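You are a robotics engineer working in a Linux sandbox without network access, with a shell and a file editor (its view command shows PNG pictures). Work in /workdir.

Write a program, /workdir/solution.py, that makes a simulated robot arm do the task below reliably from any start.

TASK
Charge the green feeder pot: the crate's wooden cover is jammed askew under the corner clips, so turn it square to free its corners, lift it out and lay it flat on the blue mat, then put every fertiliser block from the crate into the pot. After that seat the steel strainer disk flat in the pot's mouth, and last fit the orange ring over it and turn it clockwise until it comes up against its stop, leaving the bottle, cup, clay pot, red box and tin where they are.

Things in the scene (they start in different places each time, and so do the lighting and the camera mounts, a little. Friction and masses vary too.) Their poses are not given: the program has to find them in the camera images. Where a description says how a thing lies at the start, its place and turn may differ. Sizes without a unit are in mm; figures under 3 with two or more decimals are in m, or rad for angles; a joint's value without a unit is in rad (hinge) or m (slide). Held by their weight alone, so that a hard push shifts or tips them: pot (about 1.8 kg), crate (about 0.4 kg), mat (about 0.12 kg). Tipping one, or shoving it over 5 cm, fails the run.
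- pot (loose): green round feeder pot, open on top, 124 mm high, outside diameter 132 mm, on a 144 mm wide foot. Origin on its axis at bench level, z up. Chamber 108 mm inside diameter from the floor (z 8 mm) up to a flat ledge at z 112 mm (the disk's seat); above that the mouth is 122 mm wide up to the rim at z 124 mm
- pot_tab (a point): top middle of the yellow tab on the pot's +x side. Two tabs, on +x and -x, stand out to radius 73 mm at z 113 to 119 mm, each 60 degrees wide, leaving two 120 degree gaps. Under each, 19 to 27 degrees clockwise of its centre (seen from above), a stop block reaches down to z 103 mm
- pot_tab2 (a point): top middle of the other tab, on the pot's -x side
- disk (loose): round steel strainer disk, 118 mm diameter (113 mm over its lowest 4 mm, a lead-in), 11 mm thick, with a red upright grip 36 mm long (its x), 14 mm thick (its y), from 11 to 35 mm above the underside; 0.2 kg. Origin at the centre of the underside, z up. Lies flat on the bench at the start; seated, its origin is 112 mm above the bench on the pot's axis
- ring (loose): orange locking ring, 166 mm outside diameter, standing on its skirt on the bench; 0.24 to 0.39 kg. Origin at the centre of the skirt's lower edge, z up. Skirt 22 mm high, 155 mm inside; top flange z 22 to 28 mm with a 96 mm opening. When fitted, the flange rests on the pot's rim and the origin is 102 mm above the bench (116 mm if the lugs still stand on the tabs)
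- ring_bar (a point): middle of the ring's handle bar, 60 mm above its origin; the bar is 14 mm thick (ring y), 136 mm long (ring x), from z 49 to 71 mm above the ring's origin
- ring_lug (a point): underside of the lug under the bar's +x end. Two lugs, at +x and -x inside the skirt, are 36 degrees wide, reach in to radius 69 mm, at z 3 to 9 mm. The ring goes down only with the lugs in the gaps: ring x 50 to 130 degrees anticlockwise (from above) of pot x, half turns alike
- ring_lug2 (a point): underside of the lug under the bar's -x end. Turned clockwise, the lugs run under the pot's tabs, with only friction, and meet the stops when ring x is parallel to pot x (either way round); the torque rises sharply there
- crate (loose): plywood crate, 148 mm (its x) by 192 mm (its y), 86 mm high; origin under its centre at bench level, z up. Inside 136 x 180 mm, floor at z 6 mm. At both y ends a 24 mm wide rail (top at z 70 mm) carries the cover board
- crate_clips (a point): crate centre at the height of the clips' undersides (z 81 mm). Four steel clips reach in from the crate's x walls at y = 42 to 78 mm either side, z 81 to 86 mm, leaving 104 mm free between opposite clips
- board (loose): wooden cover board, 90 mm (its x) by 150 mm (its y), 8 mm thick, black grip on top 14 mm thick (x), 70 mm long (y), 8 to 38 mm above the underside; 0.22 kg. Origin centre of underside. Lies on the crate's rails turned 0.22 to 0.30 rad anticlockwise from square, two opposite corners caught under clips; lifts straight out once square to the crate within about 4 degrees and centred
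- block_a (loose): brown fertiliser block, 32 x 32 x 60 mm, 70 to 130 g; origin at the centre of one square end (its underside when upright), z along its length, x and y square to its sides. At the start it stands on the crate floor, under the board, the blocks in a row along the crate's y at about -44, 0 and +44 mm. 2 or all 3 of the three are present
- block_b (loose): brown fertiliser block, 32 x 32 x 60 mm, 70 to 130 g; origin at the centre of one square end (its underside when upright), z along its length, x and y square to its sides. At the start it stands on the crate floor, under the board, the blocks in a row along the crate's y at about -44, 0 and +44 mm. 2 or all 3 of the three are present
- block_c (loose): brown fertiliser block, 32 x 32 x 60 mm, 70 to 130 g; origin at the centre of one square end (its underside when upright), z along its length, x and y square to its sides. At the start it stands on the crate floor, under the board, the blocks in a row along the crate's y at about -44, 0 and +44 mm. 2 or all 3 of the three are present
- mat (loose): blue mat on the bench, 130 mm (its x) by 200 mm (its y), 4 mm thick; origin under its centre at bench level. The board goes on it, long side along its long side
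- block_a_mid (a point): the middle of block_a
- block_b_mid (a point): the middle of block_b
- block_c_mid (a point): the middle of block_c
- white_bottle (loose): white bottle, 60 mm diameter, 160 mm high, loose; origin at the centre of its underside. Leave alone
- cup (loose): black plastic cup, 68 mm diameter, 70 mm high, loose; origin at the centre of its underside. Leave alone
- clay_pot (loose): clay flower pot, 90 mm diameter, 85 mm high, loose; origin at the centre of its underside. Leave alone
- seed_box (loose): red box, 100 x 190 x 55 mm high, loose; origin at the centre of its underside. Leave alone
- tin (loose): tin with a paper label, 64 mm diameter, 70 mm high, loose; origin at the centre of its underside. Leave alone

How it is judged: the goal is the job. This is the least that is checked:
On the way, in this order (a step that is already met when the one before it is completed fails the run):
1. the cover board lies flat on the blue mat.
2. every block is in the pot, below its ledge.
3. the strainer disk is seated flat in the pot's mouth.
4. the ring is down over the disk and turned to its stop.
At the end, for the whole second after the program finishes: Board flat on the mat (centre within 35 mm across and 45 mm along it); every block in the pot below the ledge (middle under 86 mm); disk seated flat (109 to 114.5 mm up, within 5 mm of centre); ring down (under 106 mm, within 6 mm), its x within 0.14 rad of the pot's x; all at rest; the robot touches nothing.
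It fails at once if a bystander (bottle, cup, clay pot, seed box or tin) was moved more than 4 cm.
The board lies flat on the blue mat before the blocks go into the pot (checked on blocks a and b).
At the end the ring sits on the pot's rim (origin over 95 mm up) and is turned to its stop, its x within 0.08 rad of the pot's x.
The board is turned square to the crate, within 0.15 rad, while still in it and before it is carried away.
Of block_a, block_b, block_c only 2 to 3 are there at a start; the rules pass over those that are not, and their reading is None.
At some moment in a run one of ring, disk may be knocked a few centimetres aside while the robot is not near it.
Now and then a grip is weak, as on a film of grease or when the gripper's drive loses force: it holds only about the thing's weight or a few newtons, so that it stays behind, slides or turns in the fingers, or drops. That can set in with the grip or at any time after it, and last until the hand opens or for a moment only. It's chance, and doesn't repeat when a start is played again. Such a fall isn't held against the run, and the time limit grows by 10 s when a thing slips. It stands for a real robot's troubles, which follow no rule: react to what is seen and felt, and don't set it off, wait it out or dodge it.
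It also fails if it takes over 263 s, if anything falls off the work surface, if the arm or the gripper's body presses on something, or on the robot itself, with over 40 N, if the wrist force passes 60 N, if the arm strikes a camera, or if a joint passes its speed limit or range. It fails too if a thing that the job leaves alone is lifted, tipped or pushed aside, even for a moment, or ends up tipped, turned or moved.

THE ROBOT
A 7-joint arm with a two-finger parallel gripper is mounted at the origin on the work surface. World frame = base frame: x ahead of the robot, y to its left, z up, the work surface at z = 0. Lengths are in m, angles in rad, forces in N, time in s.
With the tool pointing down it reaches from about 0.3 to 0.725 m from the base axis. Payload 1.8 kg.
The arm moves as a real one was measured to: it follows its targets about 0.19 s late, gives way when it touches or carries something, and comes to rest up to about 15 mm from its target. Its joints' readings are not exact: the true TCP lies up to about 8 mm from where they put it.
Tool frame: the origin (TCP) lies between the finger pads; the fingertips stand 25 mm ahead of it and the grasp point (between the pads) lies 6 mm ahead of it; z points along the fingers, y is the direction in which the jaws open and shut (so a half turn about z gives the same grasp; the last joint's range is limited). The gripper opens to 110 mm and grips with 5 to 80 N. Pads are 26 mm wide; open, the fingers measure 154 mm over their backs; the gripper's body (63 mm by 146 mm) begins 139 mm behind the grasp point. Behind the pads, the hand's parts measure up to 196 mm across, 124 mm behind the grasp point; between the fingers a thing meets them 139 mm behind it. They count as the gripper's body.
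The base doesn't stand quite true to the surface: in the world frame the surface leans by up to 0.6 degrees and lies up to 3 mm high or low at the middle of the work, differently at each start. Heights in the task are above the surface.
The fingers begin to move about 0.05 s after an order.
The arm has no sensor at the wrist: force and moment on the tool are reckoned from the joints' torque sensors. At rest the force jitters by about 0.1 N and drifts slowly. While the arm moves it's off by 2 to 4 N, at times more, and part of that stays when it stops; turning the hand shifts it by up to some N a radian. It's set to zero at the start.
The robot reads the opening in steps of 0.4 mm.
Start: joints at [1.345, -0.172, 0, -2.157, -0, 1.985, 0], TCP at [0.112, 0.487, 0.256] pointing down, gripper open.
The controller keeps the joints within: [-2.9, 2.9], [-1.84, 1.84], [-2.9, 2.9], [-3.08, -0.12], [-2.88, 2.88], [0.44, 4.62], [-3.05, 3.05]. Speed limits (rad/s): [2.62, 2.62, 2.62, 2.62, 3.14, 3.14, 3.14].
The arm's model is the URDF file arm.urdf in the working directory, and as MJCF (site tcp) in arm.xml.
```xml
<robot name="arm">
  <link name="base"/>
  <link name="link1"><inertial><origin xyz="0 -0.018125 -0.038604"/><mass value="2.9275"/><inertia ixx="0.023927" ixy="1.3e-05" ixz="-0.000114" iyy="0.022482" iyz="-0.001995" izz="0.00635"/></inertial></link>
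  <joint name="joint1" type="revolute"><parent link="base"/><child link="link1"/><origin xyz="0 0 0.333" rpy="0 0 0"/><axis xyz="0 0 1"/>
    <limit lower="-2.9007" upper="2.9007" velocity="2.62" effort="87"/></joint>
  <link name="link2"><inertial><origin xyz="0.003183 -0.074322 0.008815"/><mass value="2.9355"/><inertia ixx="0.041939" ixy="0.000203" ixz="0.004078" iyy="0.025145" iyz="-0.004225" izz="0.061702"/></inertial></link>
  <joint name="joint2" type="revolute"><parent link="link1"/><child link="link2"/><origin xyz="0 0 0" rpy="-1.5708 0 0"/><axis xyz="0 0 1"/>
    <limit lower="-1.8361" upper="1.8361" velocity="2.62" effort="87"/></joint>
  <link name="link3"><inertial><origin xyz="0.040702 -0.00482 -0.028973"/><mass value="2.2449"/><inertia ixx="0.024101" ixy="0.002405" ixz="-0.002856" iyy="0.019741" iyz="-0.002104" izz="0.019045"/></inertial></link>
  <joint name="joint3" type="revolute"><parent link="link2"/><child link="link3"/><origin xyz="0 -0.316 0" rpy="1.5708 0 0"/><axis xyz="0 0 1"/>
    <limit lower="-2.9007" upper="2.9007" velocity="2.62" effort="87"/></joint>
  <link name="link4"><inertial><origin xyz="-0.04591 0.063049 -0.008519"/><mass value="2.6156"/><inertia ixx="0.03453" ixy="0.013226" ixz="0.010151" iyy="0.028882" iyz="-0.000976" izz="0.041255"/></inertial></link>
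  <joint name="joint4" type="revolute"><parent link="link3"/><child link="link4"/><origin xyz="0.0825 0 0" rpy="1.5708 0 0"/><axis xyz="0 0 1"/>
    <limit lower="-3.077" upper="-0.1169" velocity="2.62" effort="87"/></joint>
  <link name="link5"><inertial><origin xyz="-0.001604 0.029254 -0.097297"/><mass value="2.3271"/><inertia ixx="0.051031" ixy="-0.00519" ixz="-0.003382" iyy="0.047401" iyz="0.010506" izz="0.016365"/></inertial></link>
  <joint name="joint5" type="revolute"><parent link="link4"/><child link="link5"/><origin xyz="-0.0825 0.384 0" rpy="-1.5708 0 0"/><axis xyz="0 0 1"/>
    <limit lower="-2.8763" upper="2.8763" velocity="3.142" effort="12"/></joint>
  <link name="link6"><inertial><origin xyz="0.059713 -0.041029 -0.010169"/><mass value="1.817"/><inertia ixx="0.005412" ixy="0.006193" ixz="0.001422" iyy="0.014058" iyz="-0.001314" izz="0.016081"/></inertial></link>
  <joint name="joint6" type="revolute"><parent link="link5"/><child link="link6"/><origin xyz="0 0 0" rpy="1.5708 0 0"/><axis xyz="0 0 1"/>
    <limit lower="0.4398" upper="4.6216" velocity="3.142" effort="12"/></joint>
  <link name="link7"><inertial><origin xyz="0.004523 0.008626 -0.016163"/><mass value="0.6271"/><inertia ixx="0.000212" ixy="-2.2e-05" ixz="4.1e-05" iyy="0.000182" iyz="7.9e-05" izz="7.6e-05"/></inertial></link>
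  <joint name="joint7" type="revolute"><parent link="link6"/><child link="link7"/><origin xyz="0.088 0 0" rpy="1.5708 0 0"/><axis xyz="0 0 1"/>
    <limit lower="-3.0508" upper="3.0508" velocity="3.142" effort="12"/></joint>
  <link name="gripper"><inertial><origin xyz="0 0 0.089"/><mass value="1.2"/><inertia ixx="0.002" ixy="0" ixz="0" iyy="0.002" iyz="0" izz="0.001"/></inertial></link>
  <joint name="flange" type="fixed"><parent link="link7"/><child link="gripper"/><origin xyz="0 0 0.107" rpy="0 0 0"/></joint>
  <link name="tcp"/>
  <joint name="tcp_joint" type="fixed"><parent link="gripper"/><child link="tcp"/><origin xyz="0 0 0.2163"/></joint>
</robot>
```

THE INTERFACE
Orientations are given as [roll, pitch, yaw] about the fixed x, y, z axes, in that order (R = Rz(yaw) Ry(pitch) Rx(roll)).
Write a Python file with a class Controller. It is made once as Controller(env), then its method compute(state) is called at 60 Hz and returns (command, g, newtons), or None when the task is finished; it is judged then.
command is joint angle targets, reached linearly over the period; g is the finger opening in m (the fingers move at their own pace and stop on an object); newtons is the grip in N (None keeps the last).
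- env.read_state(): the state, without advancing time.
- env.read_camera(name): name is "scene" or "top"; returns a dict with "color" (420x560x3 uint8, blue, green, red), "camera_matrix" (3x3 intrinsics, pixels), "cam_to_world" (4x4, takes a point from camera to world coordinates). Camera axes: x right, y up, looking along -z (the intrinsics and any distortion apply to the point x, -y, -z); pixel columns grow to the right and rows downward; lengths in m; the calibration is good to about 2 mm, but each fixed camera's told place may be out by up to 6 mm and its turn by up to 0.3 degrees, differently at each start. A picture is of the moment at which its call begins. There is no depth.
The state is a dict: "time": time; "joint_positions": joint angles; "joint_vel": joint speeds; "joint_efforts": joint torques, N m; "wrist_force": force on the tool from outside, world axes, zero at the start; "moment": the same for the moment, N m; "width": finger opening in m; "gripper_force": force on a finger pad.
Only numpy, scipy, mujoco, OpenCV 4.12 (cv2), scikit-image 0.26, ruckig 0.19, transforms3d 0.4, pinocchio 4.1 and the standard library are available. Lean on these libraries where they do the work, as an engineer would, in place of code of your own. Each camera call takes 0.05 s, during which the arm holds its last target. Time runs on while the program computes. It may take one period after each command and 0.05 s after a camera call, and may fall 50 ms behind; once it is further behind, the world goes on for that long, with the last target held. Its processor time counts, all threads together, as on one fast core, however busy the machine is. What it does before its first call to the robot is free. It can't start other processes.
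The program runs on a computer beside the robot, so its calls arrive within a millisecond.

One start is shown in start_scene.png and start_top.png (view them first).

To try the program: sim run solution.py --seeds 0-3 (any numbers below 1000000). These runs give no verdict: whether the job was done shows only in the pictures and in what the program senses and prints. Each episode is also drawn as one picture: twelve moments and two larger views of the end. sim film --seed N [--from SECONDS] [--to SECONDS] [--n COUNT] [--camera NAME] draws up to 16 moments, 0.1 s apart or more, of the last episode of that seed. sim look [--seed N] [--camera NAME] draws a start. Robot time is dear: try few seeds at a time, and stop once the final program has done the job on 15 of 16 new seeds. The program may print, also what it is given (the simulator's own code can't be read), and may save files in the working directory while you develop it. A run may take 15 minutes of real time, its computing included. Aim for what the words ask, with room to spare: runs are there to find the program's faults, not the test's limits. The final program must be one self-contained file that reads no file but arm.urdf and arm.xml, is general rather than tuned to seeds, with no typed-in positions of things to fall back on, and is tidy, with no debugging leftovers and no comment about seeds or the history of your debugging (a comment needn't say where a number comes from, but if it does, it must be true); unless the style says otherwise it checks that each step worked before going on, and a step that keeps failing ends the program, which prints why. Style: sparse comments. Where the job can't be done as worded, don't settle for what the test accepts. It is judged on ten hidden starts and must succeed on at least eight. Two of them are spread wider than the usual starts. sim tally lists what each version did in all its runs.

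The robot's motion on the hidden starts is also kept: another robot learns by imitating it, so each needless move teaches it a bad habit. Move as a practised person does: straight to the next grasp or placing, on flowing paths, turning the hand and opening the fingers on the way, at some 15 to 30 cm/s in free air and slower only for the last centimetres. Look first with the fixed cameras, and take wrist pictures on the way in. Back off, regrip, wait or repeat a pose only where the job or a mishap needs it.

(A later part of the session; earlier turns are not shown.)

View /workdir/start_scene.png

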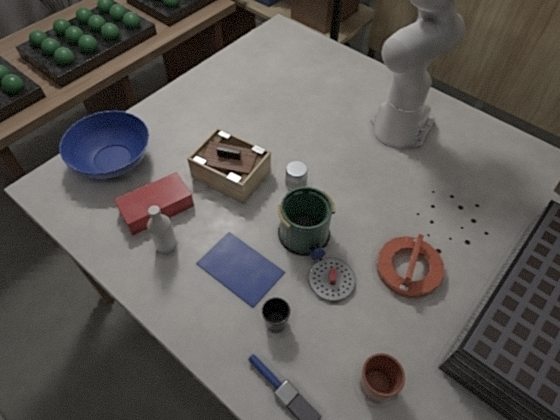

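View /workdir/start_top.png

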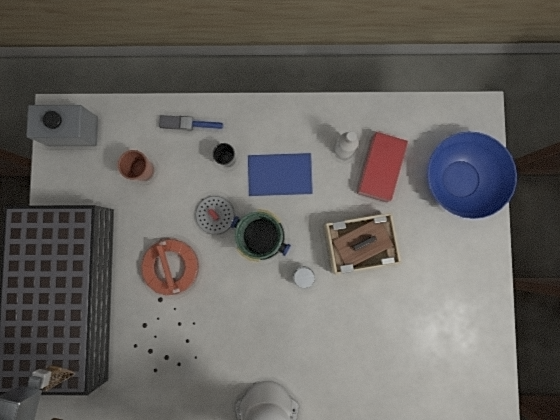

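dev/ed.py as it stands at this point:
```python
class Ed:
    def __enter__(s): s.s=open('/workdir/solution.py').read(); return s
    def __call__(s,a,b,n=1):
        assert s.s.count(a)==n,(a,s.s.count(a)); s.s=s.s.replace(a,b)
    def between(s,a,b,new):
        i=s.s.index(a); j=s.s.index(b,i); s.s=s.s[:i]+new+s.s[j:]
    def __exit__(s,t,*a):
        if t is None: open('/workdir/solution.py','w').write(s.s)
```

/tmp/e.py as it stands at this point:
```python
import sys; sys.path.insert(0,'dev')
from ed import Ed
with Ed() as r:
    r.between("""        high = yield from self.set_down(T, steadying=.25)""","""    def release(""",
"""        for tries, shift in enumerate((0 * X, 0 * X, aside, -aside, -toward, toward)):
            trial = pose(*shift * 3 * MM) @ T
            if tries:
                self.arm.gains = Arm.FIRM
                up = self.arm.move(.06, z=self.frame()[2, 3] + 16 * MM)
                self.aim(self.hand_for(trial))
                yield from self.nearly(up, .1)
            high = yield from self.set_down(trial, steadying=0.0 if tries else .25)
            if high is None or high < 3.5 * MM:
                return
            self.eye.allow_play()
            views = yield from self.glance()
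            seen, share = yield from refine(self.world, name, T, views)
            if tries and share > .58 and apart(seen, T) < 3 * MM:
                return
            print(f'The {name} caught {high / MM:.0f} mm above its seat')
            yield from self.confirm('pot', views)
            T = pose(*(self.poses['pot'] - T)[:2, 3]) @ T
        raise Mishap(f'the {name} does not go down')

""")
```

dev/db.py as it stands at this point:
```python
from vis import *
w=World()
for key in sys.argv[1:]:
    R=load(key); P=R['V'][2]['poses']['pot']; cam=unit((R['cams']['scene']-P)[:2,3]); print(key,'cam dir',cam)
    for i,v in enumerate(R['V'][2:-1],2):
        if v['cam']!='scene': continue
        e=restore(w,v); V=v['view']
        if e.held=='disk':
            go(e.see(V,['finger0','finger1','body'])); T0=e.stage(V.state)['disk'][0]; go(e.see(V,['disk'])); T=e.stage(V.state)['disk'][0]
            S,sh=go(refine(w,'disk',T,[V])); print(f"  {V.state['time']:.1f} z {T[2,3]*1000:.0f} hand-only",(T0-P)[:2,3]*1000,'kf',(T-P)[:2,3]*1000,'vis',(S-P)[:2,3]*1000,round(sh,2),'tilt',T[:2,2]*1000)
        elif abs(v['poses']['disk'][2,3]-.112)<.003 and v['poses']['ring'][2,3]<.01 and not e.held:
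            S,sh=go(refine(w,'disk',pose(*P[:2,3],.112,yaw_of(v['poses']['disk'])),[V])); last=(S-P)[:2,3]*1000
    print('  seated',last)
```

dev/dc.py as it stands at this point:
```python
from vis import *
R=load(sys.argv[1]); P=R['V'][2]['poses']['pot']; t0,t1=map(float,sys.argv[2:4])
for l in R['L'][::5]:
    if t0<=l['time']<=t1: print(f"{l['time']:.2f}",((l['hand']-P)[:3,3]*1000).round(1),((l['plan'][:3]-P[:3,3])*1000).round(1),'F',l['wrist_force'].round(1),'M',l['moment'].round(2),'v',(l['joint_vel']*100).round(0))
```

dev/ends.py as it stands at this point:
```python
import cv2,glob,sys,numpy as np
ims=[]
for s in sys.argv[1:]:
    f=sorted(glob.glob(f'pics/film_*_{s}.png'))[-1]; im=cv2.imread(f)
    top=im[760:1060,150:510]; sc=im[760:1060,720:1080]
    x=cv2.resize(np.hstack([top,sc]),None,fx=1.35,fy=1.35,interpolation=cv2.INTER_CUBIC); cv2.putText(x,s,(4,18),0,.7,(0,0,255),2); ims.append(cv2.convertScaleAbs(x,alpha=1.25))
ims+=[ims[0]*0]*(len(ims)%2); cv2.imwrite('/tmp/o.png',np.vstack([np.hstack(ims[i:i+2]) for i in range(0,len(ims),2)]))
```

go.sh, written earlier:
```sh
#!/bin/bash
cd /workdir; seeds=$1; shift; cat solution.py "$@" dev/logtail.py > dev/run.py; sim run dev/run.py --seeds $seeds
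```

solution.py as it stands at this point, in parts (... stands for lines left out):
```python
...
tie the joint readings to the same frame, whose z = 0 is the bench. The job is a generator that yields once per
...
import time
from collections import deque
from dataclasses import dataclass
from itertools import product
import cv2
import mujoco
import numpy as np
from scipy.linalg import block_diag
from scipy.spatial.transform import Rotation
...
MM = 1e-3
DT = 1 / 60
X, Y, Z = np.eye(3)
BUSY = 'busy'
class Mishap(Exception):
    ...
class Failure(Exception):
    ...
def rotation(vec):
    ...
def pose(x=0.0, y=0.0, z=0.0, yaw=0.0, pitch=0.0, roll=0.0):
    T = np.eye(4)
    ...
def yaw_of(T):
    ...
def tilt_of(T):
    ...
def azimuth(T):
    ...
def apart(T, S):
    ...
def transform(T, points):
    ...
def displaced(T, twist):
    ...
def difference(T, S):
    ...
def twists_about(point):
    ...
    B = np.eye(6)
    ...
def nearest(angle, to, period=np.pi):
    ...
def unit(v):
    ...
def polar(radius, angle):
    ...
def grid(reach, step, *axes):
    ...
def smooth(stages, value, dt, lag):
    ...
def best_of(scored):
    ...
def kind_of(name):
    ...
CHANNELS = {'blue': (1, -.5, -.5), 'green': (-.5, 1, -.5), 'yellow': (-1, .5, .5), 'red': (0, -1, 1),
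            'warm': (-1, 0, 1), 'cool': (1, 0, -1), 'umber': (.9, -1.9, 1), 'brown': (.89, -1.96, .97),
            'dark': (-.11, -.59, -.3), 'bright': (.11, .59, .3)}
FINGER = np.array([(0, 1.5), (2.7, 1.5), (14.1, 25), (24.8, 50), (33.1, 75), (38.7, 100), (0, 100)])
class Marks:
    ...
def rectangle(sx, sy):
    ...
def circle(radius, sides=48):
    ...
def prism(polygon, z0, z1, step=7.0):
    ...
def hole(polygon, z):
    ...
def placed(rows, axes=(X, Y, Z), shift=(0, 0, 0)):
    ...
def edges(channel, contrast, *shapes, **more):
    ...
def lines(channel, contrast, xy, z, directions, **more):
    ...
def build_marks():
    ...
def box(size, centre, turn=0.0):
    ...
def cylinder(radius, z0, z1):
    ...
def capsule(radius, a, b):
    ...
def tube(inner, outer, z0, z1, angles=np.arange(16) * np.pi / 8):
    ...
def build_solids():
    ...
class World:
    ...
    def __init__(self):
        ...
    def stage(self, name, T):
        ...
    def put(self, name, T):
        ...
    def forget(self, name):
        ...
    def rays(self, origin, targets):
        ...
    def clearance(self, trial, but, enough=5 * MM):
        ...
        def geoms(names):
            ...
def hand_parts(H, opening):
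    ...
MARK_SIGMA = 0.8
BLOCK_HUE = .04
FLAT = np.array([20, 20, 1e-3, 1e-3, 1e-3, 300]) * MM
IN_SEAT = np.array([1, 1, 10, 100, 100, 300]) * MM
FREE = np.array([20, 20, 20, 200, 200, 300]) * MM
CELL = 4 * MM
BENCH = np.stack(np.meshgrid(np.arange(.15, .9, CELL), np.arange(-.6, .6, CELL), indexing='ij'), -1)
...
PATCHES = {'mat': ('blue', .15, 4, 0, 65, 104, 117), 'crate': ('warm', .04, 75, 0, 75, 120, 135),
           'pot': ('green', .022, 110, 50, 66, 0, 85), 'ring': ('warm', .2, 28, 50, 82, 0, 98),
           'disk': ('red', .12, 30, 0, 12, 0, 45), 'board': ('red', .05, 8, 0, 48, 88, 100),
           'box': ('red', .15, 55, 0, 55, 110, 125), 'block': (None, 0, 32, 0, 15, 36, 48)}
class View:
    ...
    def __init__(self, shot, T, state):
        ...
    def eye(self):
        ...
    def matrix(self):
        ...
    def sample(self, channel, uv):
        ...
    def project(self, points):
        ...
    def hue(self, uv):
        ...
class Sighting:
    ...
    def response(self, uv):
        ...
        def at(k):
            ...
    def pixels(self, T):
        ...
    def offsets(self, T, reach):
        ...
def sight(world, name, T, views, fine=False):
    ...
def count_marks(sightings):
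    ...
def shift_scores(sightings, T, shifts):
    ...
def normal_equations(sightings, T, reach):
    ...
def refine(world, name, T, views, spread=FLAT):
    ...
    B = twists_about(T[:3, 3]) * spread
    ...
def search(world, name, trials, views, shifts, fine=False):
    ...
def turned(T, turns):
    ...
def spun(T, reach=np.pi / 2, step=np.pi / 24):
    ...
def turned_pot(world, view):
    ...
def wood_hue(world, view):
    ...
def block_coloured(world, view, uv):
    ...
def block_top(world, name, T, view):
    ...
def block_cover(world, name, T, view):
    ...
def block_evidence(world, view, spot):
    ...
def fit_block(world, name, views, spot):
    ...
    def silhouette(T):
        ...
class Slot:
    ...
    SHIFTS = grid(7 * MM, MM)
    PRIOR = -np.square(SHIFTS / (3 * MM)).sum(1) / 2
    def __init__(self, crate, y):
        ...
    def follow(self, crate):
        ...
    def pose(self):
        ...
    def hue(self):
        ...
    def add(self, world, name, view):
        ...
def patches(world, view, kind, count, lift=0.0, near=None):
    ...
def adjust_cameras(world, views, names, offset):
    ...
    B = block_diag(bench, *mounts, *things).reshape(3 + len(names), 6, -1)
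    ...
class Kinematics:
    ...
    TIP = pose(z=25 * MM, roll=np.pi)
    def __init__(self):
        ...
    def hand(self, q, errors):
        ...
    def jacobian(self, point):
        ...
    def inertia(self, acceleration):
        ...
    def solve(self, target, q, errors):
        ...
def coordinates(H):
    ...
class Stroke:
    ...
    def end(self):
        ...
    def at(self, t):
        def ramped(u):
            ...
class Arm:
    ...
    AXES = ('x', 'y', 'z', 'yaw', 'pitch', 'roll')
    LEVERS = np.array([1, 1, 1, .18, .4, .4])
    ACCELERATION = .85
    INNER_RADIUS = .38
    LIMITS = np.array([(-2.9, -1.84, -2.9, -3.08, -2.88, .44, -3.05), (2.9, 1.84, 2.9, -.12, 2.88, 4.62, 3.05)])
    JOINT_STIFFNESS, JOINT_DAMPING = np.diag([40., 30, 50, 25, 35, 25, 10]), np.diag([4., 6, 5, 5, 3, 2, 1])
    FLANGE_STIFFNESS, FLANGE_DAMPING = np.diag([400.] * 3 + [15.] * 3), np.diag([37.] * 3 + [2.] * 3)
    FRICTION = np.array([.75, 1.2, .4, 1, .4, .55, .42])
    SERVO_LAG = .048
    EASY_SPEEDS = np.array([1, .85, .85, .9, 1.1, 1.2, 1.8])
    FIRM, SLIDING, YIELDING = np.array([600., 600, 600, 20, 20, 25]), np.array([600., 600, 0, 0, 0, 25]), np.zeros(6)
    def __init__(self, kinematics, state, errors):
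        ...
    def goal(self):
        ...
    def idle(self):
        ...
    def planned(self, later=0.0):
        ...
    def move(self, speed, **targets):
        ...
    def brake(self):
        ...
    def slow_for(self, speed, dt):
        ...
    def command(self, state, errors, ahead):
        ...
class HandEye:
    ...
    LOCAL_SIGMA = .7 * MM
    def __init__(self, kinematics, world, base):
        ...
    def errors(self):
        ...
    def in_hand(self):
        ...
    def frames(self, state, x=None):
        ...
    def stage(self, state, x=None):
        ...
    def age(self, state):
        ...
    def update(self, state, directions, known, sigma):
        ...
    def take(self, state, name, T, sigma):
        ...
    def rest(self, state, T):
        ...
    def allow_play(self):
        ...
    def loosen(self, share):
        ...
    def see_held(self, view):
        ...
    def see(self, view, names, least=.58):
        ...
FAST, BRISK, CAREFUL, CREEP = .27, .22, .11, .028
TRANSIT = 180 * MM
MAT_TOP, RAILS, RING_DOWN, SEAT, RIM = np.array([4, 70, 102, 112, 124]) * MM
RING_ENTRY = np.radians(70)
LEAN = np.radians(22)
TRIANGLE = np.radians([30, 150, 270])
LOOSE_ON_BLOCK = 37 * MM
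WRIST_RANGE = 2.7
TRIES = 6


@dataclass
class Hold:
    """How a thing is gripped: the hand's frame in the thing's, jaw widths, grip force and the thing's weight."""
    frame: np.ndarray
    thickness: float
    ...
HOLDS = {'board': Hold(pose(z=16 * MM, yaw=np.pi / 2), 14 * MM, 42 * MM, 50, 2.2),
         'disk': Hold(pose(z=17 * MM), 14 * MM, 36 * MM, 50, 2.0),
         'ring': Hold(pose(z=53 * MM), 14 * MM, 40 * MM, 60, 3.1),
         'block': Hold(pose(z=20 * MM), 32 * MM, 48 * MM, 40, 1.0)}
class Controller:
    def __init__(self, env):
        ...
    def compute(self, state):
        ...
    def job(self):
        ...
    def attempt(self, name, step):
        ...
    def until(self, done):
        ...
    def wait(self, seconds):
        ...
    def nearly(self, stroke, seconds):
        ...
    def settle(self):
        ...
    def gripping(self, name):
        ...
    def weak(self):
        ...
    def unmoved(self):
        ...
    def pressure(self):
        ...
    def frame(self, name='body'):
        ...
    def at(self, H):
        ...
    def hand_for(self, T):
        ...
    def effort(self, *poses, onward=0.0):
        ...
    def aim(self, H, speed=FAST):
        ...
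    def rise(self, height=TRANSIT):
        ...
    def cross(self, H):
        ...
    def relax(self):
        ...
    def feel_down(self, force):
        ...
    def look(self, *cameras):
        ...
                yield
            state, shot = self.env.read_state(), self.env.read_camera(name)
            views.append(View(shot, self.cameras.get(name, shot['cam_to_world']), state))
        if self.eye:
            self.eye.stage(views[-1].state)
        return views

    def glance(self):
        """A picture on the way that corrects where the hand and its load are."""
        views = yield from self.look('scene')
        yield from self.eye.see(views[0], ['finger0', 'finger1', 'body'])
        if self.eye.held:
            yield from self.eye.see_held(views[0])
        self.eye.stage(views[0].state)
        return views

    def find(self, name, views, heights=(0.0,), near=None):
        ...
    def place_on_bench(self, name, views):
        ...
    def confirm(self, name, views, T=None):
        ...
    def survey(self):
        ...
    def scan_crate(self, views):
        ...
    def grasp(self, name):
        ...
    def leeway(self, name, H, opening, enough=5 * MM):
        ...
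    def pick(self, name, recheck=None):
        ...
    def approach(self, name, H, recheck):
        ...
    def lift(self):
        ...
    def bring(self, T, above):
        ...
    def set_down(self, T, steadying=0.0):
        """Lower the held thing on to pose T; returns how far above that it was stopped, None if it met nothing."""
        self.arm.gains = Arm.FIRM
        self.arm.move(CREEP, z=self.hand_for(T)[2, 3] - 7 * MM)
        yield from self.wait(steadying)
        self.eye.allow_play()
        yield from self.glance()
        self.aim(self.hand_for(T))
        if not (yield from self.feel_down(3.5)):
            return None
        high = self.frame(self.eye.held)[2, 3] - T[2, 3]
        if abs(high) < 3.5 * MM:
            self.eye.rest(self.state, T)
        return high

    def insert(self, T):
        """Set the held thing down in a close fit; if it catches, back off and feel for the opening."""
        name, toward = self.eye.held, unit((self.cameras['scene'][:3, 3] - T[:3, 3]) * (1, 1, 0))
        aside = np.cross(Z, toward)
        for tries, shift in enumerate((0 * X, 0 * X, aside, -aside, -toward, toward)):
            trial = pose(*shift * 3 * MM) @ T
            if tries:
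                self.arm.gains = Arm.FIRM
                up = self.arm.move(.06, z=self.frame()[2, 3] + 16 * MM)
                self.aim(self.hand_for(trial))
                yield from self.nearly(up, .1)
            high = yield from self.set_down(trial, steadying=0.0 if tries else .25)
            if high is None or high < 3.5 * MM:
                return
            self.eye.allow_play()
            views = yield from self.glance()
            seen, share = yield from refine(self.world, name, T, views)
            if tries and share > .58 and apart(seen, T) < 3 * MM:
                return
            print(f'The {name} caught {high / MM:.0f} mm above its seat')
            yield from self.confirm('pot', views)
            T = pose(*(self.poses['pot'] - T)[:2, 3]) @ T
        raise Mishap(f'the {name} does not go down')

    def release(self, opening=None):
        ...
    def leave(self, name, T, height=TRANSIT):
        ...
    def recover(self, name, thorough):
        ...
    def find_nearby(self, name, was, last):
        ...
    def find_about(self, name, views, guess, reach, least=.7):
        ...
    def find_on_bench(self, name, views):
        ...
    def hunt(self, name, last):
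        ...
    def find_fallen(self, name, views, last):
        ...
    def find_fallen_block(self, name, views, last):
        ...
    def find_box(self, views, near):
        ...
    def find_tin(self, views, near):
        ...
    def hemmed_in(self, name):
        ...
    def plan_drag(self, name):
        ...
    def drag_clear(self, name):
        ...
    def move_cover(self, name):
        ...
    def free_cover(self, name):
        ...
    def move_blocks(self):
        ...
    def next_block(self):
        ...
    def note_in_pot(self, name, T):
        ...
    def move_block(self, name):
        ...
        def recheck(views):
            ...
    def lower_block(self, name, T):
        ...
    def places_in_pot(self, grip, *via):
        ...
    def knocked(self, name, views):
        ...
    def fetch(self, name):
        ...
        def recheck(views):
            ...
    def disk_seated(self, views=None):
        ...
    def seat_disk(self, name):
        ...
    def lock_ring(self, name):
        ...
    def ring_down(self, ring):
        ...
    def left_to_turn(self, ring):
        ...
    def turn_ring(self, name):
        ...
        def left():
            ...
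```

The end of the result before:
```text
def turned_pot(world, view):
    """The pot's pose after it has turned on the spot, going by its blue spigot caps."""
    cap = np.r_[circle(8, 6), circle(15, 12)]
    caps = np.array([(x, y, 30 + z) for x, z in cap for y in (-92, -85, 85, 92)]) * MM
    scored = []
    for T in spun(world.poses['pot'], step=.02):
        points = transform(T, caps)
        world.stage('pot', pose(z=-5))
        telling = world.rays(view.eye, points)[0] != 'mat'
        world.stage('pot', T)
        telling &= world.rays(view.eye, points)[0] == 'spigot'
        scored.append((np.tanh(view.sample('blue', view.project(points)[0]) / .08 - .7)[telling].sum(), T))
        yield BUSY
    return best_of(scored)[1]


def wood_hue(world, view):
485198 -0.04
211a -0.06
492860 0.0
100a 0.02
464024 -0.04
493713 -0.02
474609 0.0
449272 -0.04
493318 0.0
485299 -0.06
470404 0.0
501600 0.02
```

```bash
cd /workdir && cat > /tmp/e.py <<'E'
import sys; sys.path.insert(0,'dev')
from ed import Ed
with Ed() as r:
    r("""    def glance(self):
        \"\"\"A picture on the way that corrects where the hand and its load are.\"\"\"
        views = yield from self.look('scene')
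        yield from self.eye.see(views[0], ['finger0', 'finger1', 'body'])
""","""    def glance(self, arriving=False):
        \"\"\"A picture on the way that corrects where the hand and its load are.\"\"\"
        views = yield from self.look('scene')
        yield from self.eye.see(views[0], ['finger0', 'finger1', 'body'])
        if arriving:
            self.eye.allow_play()
""")
    r("""        self.eye.allow_play()
        yield from self.glance()
        self.aim(self.hand_for(T))
        if not""","""        yield from self.glance(arriving=True)
        sweep = polar(1, azimuth(T) + np.pi / 2)
        lead = np.clip(sweep @ (T - self.frame(self.eye.held))[:2, 3], -BASE_STICTION, BASE_STICTION)
        self.aim(pose(*lead * sweep) @ self.hand_for(T))
        if not""")
    r("""            self.eye.allow_play()
            views = yield from self.glance()
            seen""","""            views = yield from self.glance(arriving=True)
            seen""")
    r("""WRIST_RANGE = 2.7
""","""WRIST_RANGE = 2.7
BASE_STICTION = .8 * MM  # how far short of a small sideways move the base joint stops
""")
E
python /tmp/e.py; sed -n '/^def polar/,+3p' solution.py; awk 'length>120' solution.py; dev/go.sh 100 2>&1 | grep -E "set_down|Done|caught|Trying|peaks|rror"; python dev/db.py 492860 | cut -c1-150; python dev/dc.py 492860 37.0 38.6 | cut -c1-60
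```

```text
def polar(radius, angle):
    return np.stack([radius * np.cos(angle), radius * np.sin(angle)], -1)


  peaks (forces smoothed over 0.04 s; joint_speed as a share of its limit): {'wrist_N': 6.32, 'joint_speed': 0.64}
    [10.1]   set_down board 0.0004 off [ 0.7 -0.4]
    [38.5]   set_down disk 0.0011 off [ 0.7 -0.1]
    [45.9]   set_down ring 0.0008 off [0.4 0.6]
    [49.0] Done: cover on the mat, 3 blocks in the pot, disk seated, ring at its stop
492860 cam dir [0.803 0.596]
  36.5 z 183 hand-only [-42.411 172.503] kf [-42.346 173.462] vis [-42.468 174.5  ] 0.89 tilt [1.504 3.321]
  37.4 z 145 hand-only [-0.859 -1.362] kf [-0.807 -1.936] vis [-1.015 -3.782] 0.92 tilt [1.559 4.353]
  seated [ 1.037 -0.615]
37.02 [ -6.7  28.6 197.7] [ -2.8  13.6 193.5] F [-1.1  0.5  
37.10 [ -2.3  13.6 195. ] [ -0.7   4.5 184.7] F [-1.4 -0.3  
37.18 [ -0.2   4.1 186.3] [  0.3   0.5 172.6] F [-2.3  1.7 -
37.27 [ -0.7  -0.4 173.3] [  0.5  -0.2 161.7] F [-2.2  0.3 -
37.35 [ -0.6  -1.4 161.4] [  0.5  -0.2 155.5] F [-1.7  0.9 -
37.48 [  0.9  -3.4 154.5] [  0.5  -0.2 151.4] F [-2.6  1.  -
37.57 [  1.4  -3.4 153.6] [  0.5  -0.1 149.1] F [-2.7  0.   
37.65 [  0.6  -3.2 150.4] [  0.5   0.2 146.8] F [-1.9  1.3 -
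37.73 [ -0.6  -2.6 146.3] [  0.5   0.5 144.4] F [-1.8  2.6 -
37.82 [ -0.4  -1.5 143.1] [  0.5   0.7 142.1] F [-4.1  1.8 -
37.90 [  0.6  -0.6 141.1] [  0.5   0.7 139.8] F [-2.1  1.3 -
37.98 [  1.   -0.4 139.4] [  0.5   0.7 137.4] F [-2.4  2.4  
38.07 [  0.8  -0.4 137.3] [  0.5   0.7 135.1] F [-0.8  2.5  
38.15 [  0.5  -0.3 135. ] [  0.5   0.7 132.7] F [-1.4  1.9 -
38.23 [  0.3  -0.2 132.7] [  0.5   0.7 130.4] F [-1.5  1.1 -
38.32 [  0.5  -0.1 130.4] [  0.5   0.7 128.1] F [-2.9  0.8 -
38.40 [  0.6  -0.1 128.2] [  0.5   0.7 125.8] F [-8.5  1.8 2
38.48 [  1.3  -0.1 128.3] [  0.5   0.7 125.5] F [-3.1  1.2  
38.57 [  1.5  -0.  128.2] [  0.5   0.7 125.5] F [-1.9  1.1
```

```bash
cd /workdir && md5sum solution.py; sim run solution.py --seeds 300-303 2>&1 | cut -c1-200; python dev/ends.py 300 301 302 303
```

View /tmp/o.png

```text
ec6ca37ee10ce9ec5f7fe583ffb6716a  solution.py
seed 300: ran (42.98 s, 0.33 s of it while the program computed)
  peaks (forces smoothed over 0.04 s; joint_speed as a share of its limit): {'wrist_N': 6.48, 'joint_speed': 0.38}
  printed:
    Done: cover on the mat, 2 blocks in the pot, disk seated, ring at its stop
seed 301: ran (42.67 s, 0.6 s of it while the program computed)
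  peaks (forces smoothed over 0.04 s; joint_speed as a share of its limit): {'wrist_N': 6.4, 'joint_speed': 0.49}
  printed:
    Done: cover on the mat, 2 blocks in the pot, disk seated, ring at its stop
seed 302: ran (51.88 s, 0.29 s of it while the program computed)
  peaks (forces smoothed over 0.04 s; joint_speed as a share of its limit): {'wrist_N': 5.93, 'joint_speed': 0.62}
  printed:
    Trying again: the grip on the block has gone weak
    Done: cover on the mat, 3 blocks in the pot, disk seated, ring at its stop
seed 303: ran (46.02 s, 0.57 s of it while the program computed)
  peaks (forces smoothed over 0.04 s; joint_speed as a share of its limit): {'wrist_N': 6.92, 'joint_speed': 0.54}
  printed:
    Done: cover on the mat, 2 blocks in the pot, disk seated, ring at its stop
seed 300 drawn, picture: /workdir/pics/film_83_300.png
seed 301 drawn, picture: /workdir/pics/film_83_301.png
seed 302 drawn, picture: /workdir/pics/film_83_302.png
seed 303 drawn, picture: /workdir/pics/film_83_303.png
4 run
```

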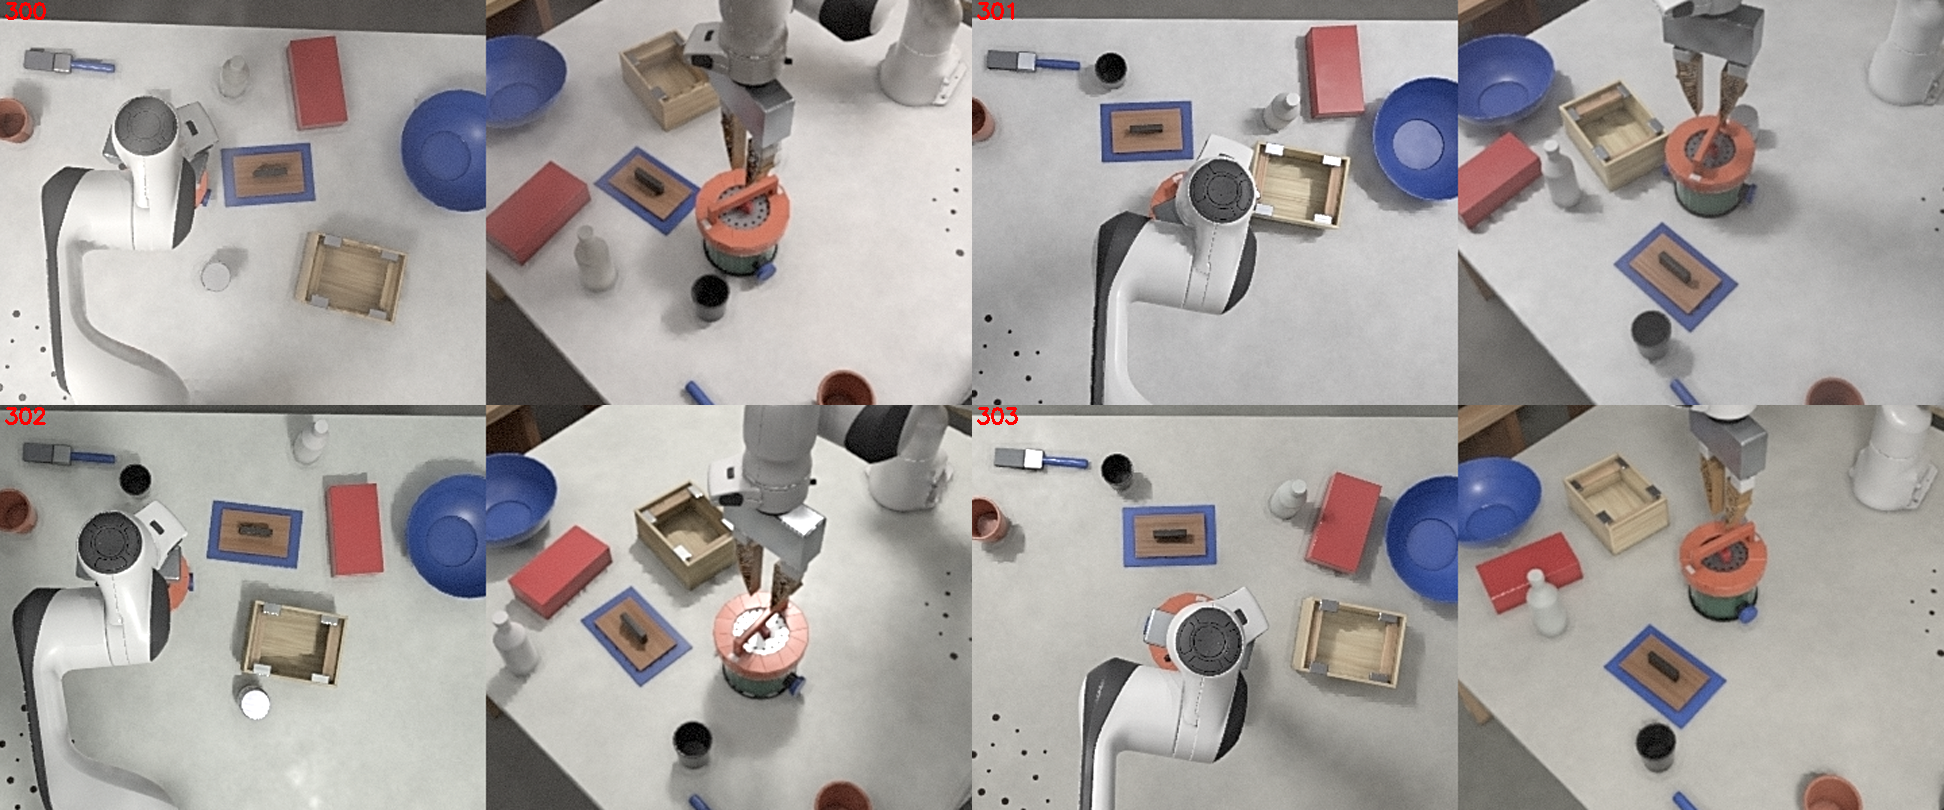

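```bash
cd /workdir && sim run solution.py --seeds 304-307 2>&1 | grep -v drawn | cut -c1-200; python dev/ends.py 304 305 306 307
```

View /tmp/o.png

```text
seed 304: ran (44.63 s, 0.45 s of it while the program computed)
  peaks (forces smoothed over 0.04 s; joint_speed as a share of its limit): {'wrist_N': 5.43, 'joint_speed': 0.66}
  printed:
    Trying again: the grip on the board has gone weak
    Done: cover on the mat, 2 blocks in the pot, disk seated, ring at its stop
seed 305: ran (41.92 s, 0.25 s of it while the program computed)
  peaks (forces smoothed over 0.04 s; joint_speed as a share of its limit): {'wrist_N': 6.04, 'joint_speed': 0.49}
  printed:
    The ring has been moved
    Done: cover on the mat, 2 blocks in the pot, disk seated, ring at its stop
seed 306: ran (43.33 s, 0.27 s of it while the program computed)
  peaks (forces smoothed over 0.04 s; joint_speed as a share of its limit): {'wrist_N': 6.0, 'joint_speed': 0.53}
  printed:
    Trying again: the grip on the disk has gone weak
    Trying again: the grip on the disk has gone weak
    Done: cover on the mat, 2 blocks in the pot, disk seated, ring at its stop
seed 307: ran (57.13 s, 0.38 s of it while the program computed)
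  peaks (forces smoothed over 0.04 s; joint_speed as a share of its limit): {'wrist_N': 5.43, 'joint_speed': 0.6}
  printed:
    Trying again: the grip on the board has gone weak
    Trying again: the grip on the block has gone weak
    Done: cover on the mat, 3 blocks in the pot, disk seated, ring at its stop
4 run
```

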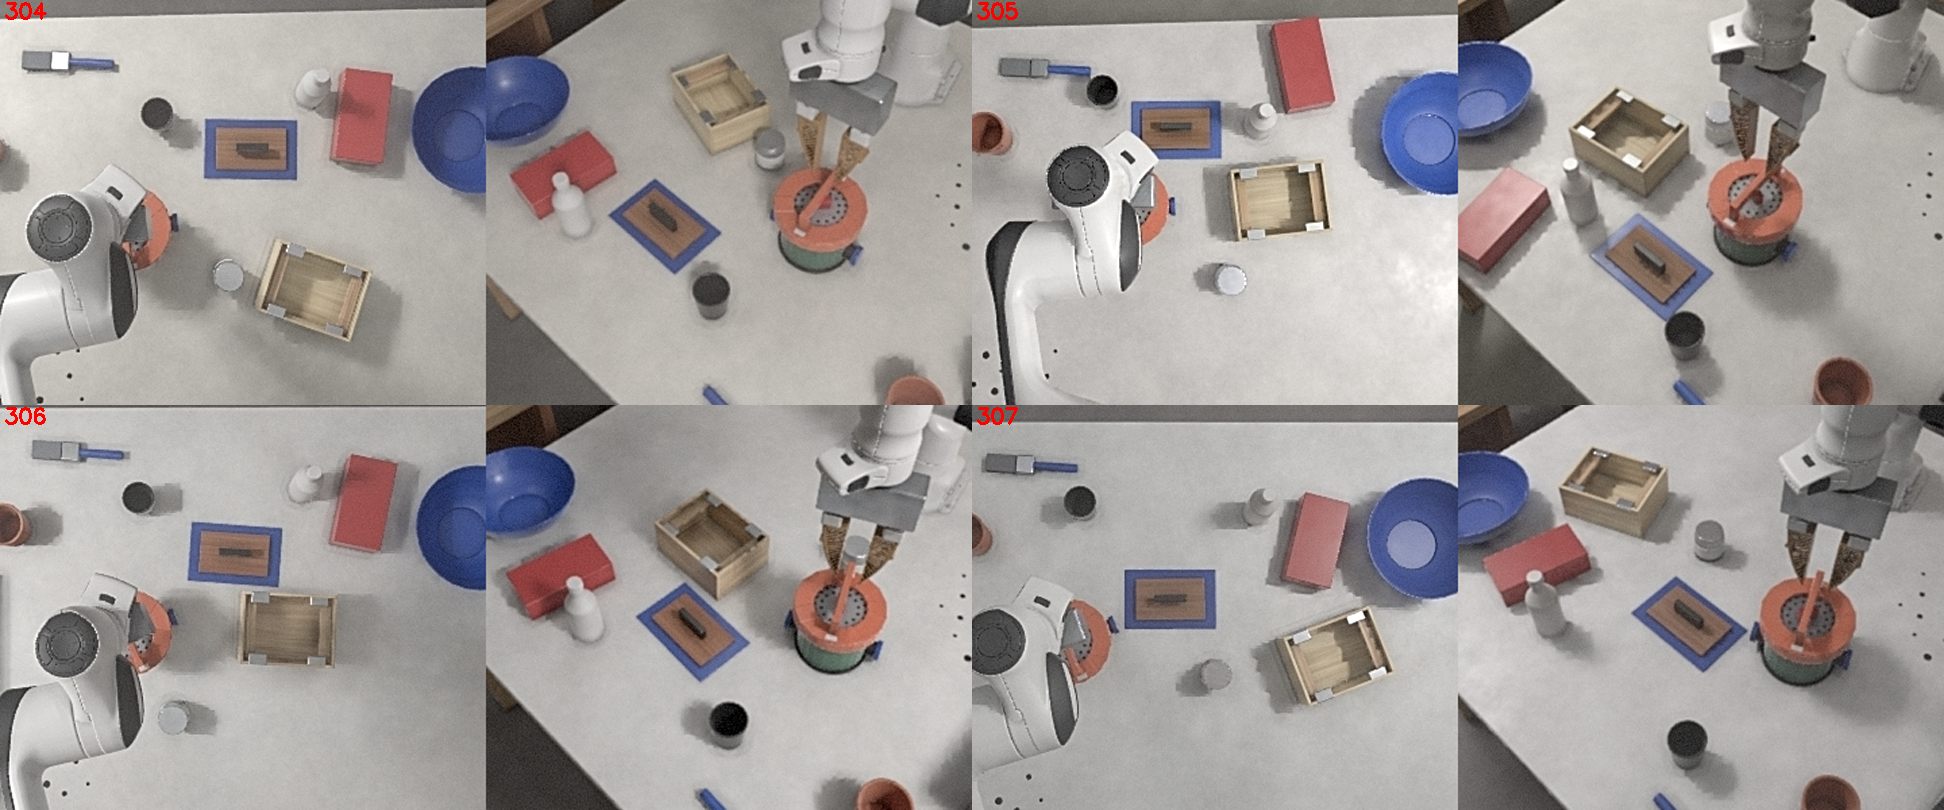

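```bash
cd /workdir && sim run solution.py --seeds 308-311 2>&1 | grep -v drawn | cut -c1-200; python dev/ends.py 308 309 310 311
```

View /tmp/o.png

```text
seed 308: ran (55.24 s, 0.19 s of it while the program computed)
  peaks (forces smoothed over 0.04 s; joint_speed as a share of its limit): {'wrist_N': 5.5, 'joint_speed': 0.51}
  printed:
    Trying again: the grip on the block has gone weak
    Trying again: the grip on the disk has gone weak
    Done: cover on the mat, 3 blocks in the pot, disk seated, ring at its stop
seed 309: ran (44.43 s, 0.45 s of it while the program computed)
  peaks (forces smoothed over 0.04 s; joint_speed as a share of its limit): {'wrist_N': 7.13, 'joint_speed': 0.63}
  printed:
    Done: cover on the mat, 2 blocks in the pot, disk seated, ring at its stop
seed 310: ran (52.5 s, 0.87 s of it while the program computed)
  peaks (forces smoothed over 0.04 s; joint_speed as a share of its limit): {'wrist_N': 5.51, 'joint_speed': 0.56}
  printed:
    Trying again: the grip on the disk has gone weak
    Done: cover on the mat, 3 blocks in the pot, disk seated, ring at its stop
seed 311: ran (45.4 s, 0.4 s of it while the program computed)
  peaks (forces smoothed over 0.04 s; joint_speed as a share of its limit): {'wrist_N': 7.8, 'joint_speed': 0.47}
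  printed:
    The ring has been moved
    Done: cover on the mat, 2 blocks in the pot, disk seated, ring at its stop
4 run
```

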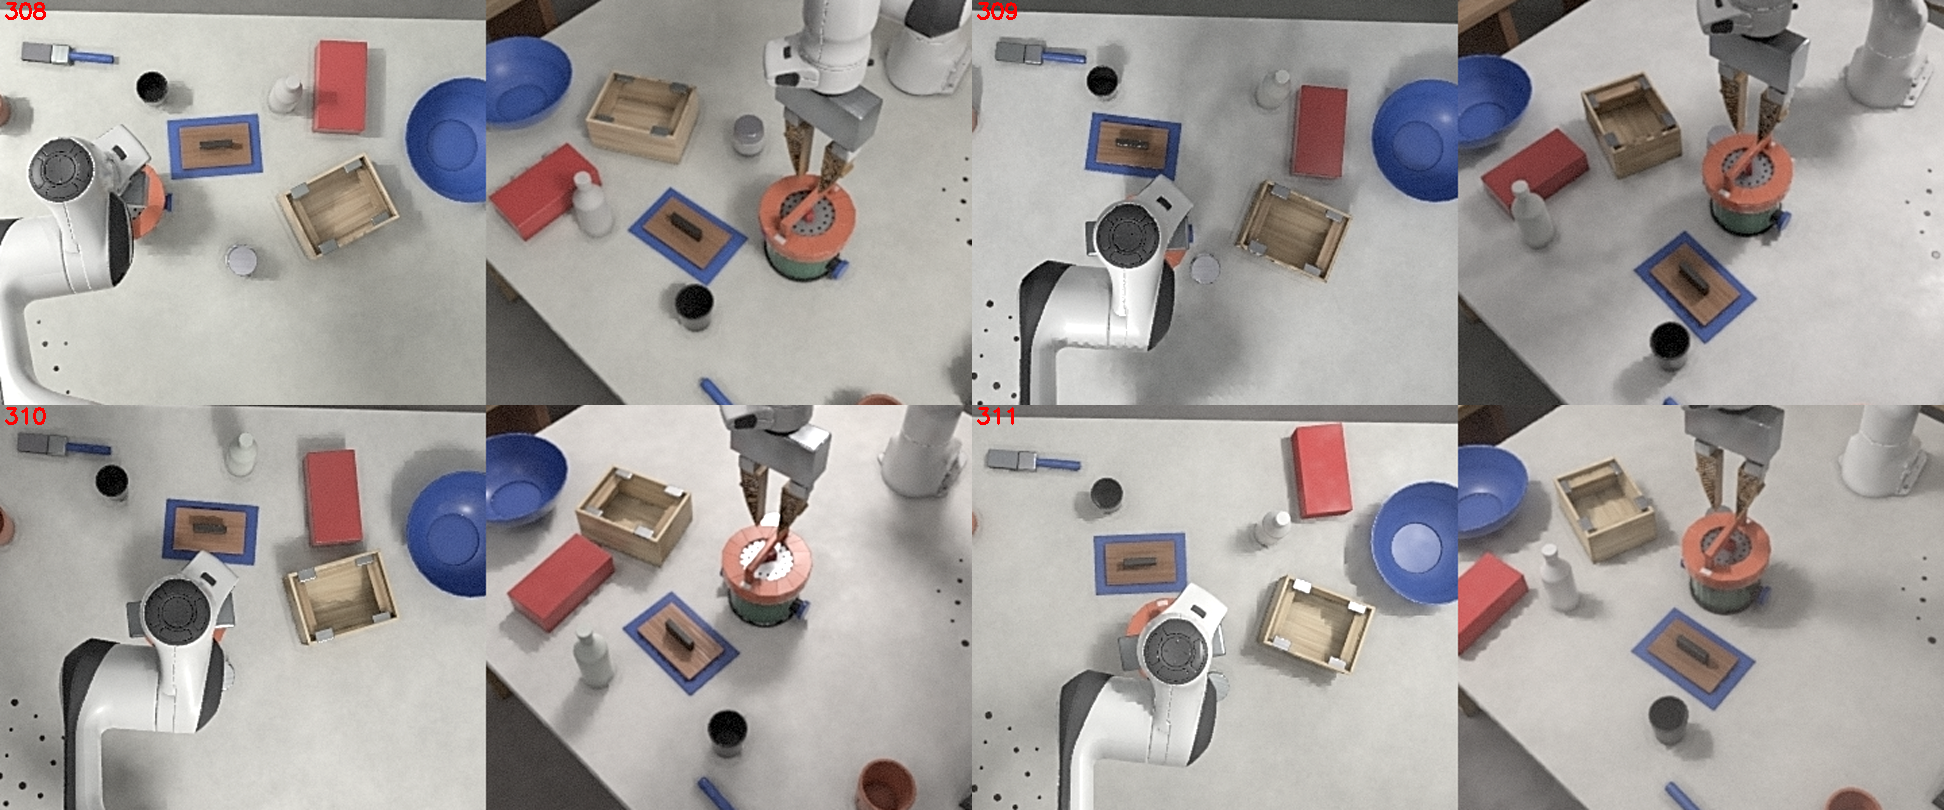

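```bash
cd /workdir && sim run solution.py --seeds 312-315 2>&1 | grep -v drawn | cut -c1-200; python dev/ends.py 312 313 314 315; sim tally | tail -6; md5sum solution.py; wc -l solution.py; grep -n "#" solution.py; grep -n "open(\|from_xml" solution.py
```

View /tmp/o.png

```text
seed 312: ran (53.63 s, 0.19 s of it while the program computed)
  peaks (forces smoothed over 0.04 s; joint_speed as a share of its limit): {'wrist_N': 5.53, 'joint_speed': 0.55}
  printed:
    The ring has been moved
    Done: cover on the mat, 3 blocks in the pot, disk seated, ring at its stop
seed 313: ran (42.33 s, 0.42 s of it while the program computed)
  peaks (forces smoothed over 0.04 s; joint_speed as a share of its limit): {'wrist_N': 6.9, 'joint_speed': 0.46}
  printed:
    Done: cover on the mat, 2 blocks in the pot, disk seated, ring at its stop
seed 314: ran (52.88 s, 0.33 s of it while the program computed)
  peaks (forces smoothed over 0.04 s; joint_speed as a share of its limit): {'wrist_N': 6.46, 'joint_speed': 0.42}
  printed:
    The disk has been moved
    Done: cover on the mat, 3 blocks in the pot, disk seated, ring at its stop
seed 315: ran (53.27 s, 0.27 s of it while the program computed)
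  peaks (forces smoothed over 0.04 s; joint_speed as a share of its limit): {'wrist_N': 6.57, 'joint_speed': 0.63}
  printed:
    Done: cover on the mat, 3 blocks in the pot, disk seated, ring at its stop
4 run
version 19, dev/run.py: 1 runs, on seeds 111; peak wrist force 7 N, highest fall 8 mm, largest shift of a thing to be left alone 0 mm
version 20, solution.py: 12 runs, on seeds 200-211; peak wrist force 7 N, highest fall 9 mm, largest shift of a thing to be left alone 2 mm
version 21, dev/run.py: 1 runs, on seeds 211; peak wrist force 7 N, highest fall 6 mm, largest shift of a thing to be left alone 0 mm
version 22, dev/run.py: 3 runs, on seeds 100,204,211; peak wrist force 7 N, highest fall 7 mm, largest shift of a thing to be left alone 2 mm
version 23, dev/run.py: 1 runs, on seeds 100; peak wrist force 6 N, highest fall 8 mm, largest shift of a thing to be left alone 0 mm
version 24, solution.py as it stands: 16 runs, on seeds 300-315; peak wrist force 8 N, highest fall 10 mm, largest shift of a thing to be left alone 2 mm
ec6ca37ee10ce9ec5f7fe583ffb6716a  solution.py
1800 solution.py
34:# ---------------------------------------------------------------- geometry
121:# ---------------------------------------------------------------- what things look like (sizes in mm)
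332:        return min([enough] + [gap for gap in gaps if gap != 0])  # MuJoCo gives exactly 0 for some separate boxes
339:# ---------------------------------------------------------------- pictures
348:# Colour channel and level, then the patch's height, inner and outer radius, and a plain annulus that sets it off.
637:            self.scores += self.PRIOR / 2  # like pictures err alike, so they must not outweigh the prior
693:# ---------------------------------------------------------------- the arm
973:# ---------------------------------------------------------------- the job
983:BASE_STICTION = .8 * MM  # how far short of a small sideways move the base joint stops
1051:    # ---- waiting, feeling and moving
1145:    # ---- looking
1242:    # ---- picking and placing
1387:    # ---- after a mishap
1584:    # ---- the steps
703:        self.model = mujoco.MjModel.from_xml_path('arm.xml')
```

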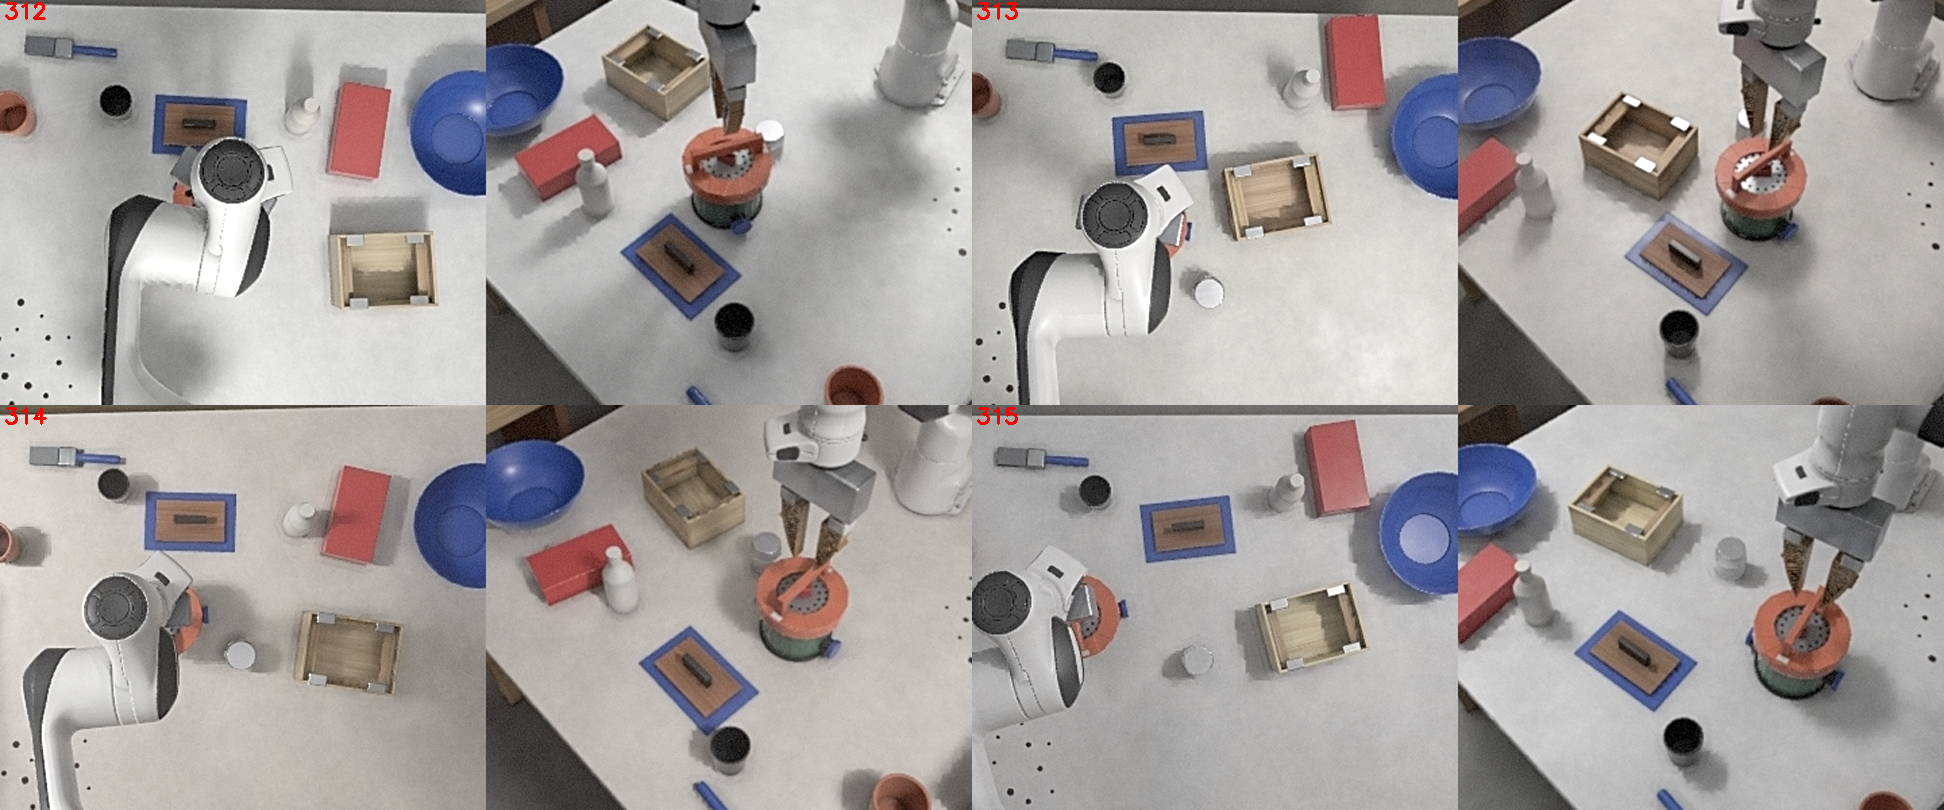

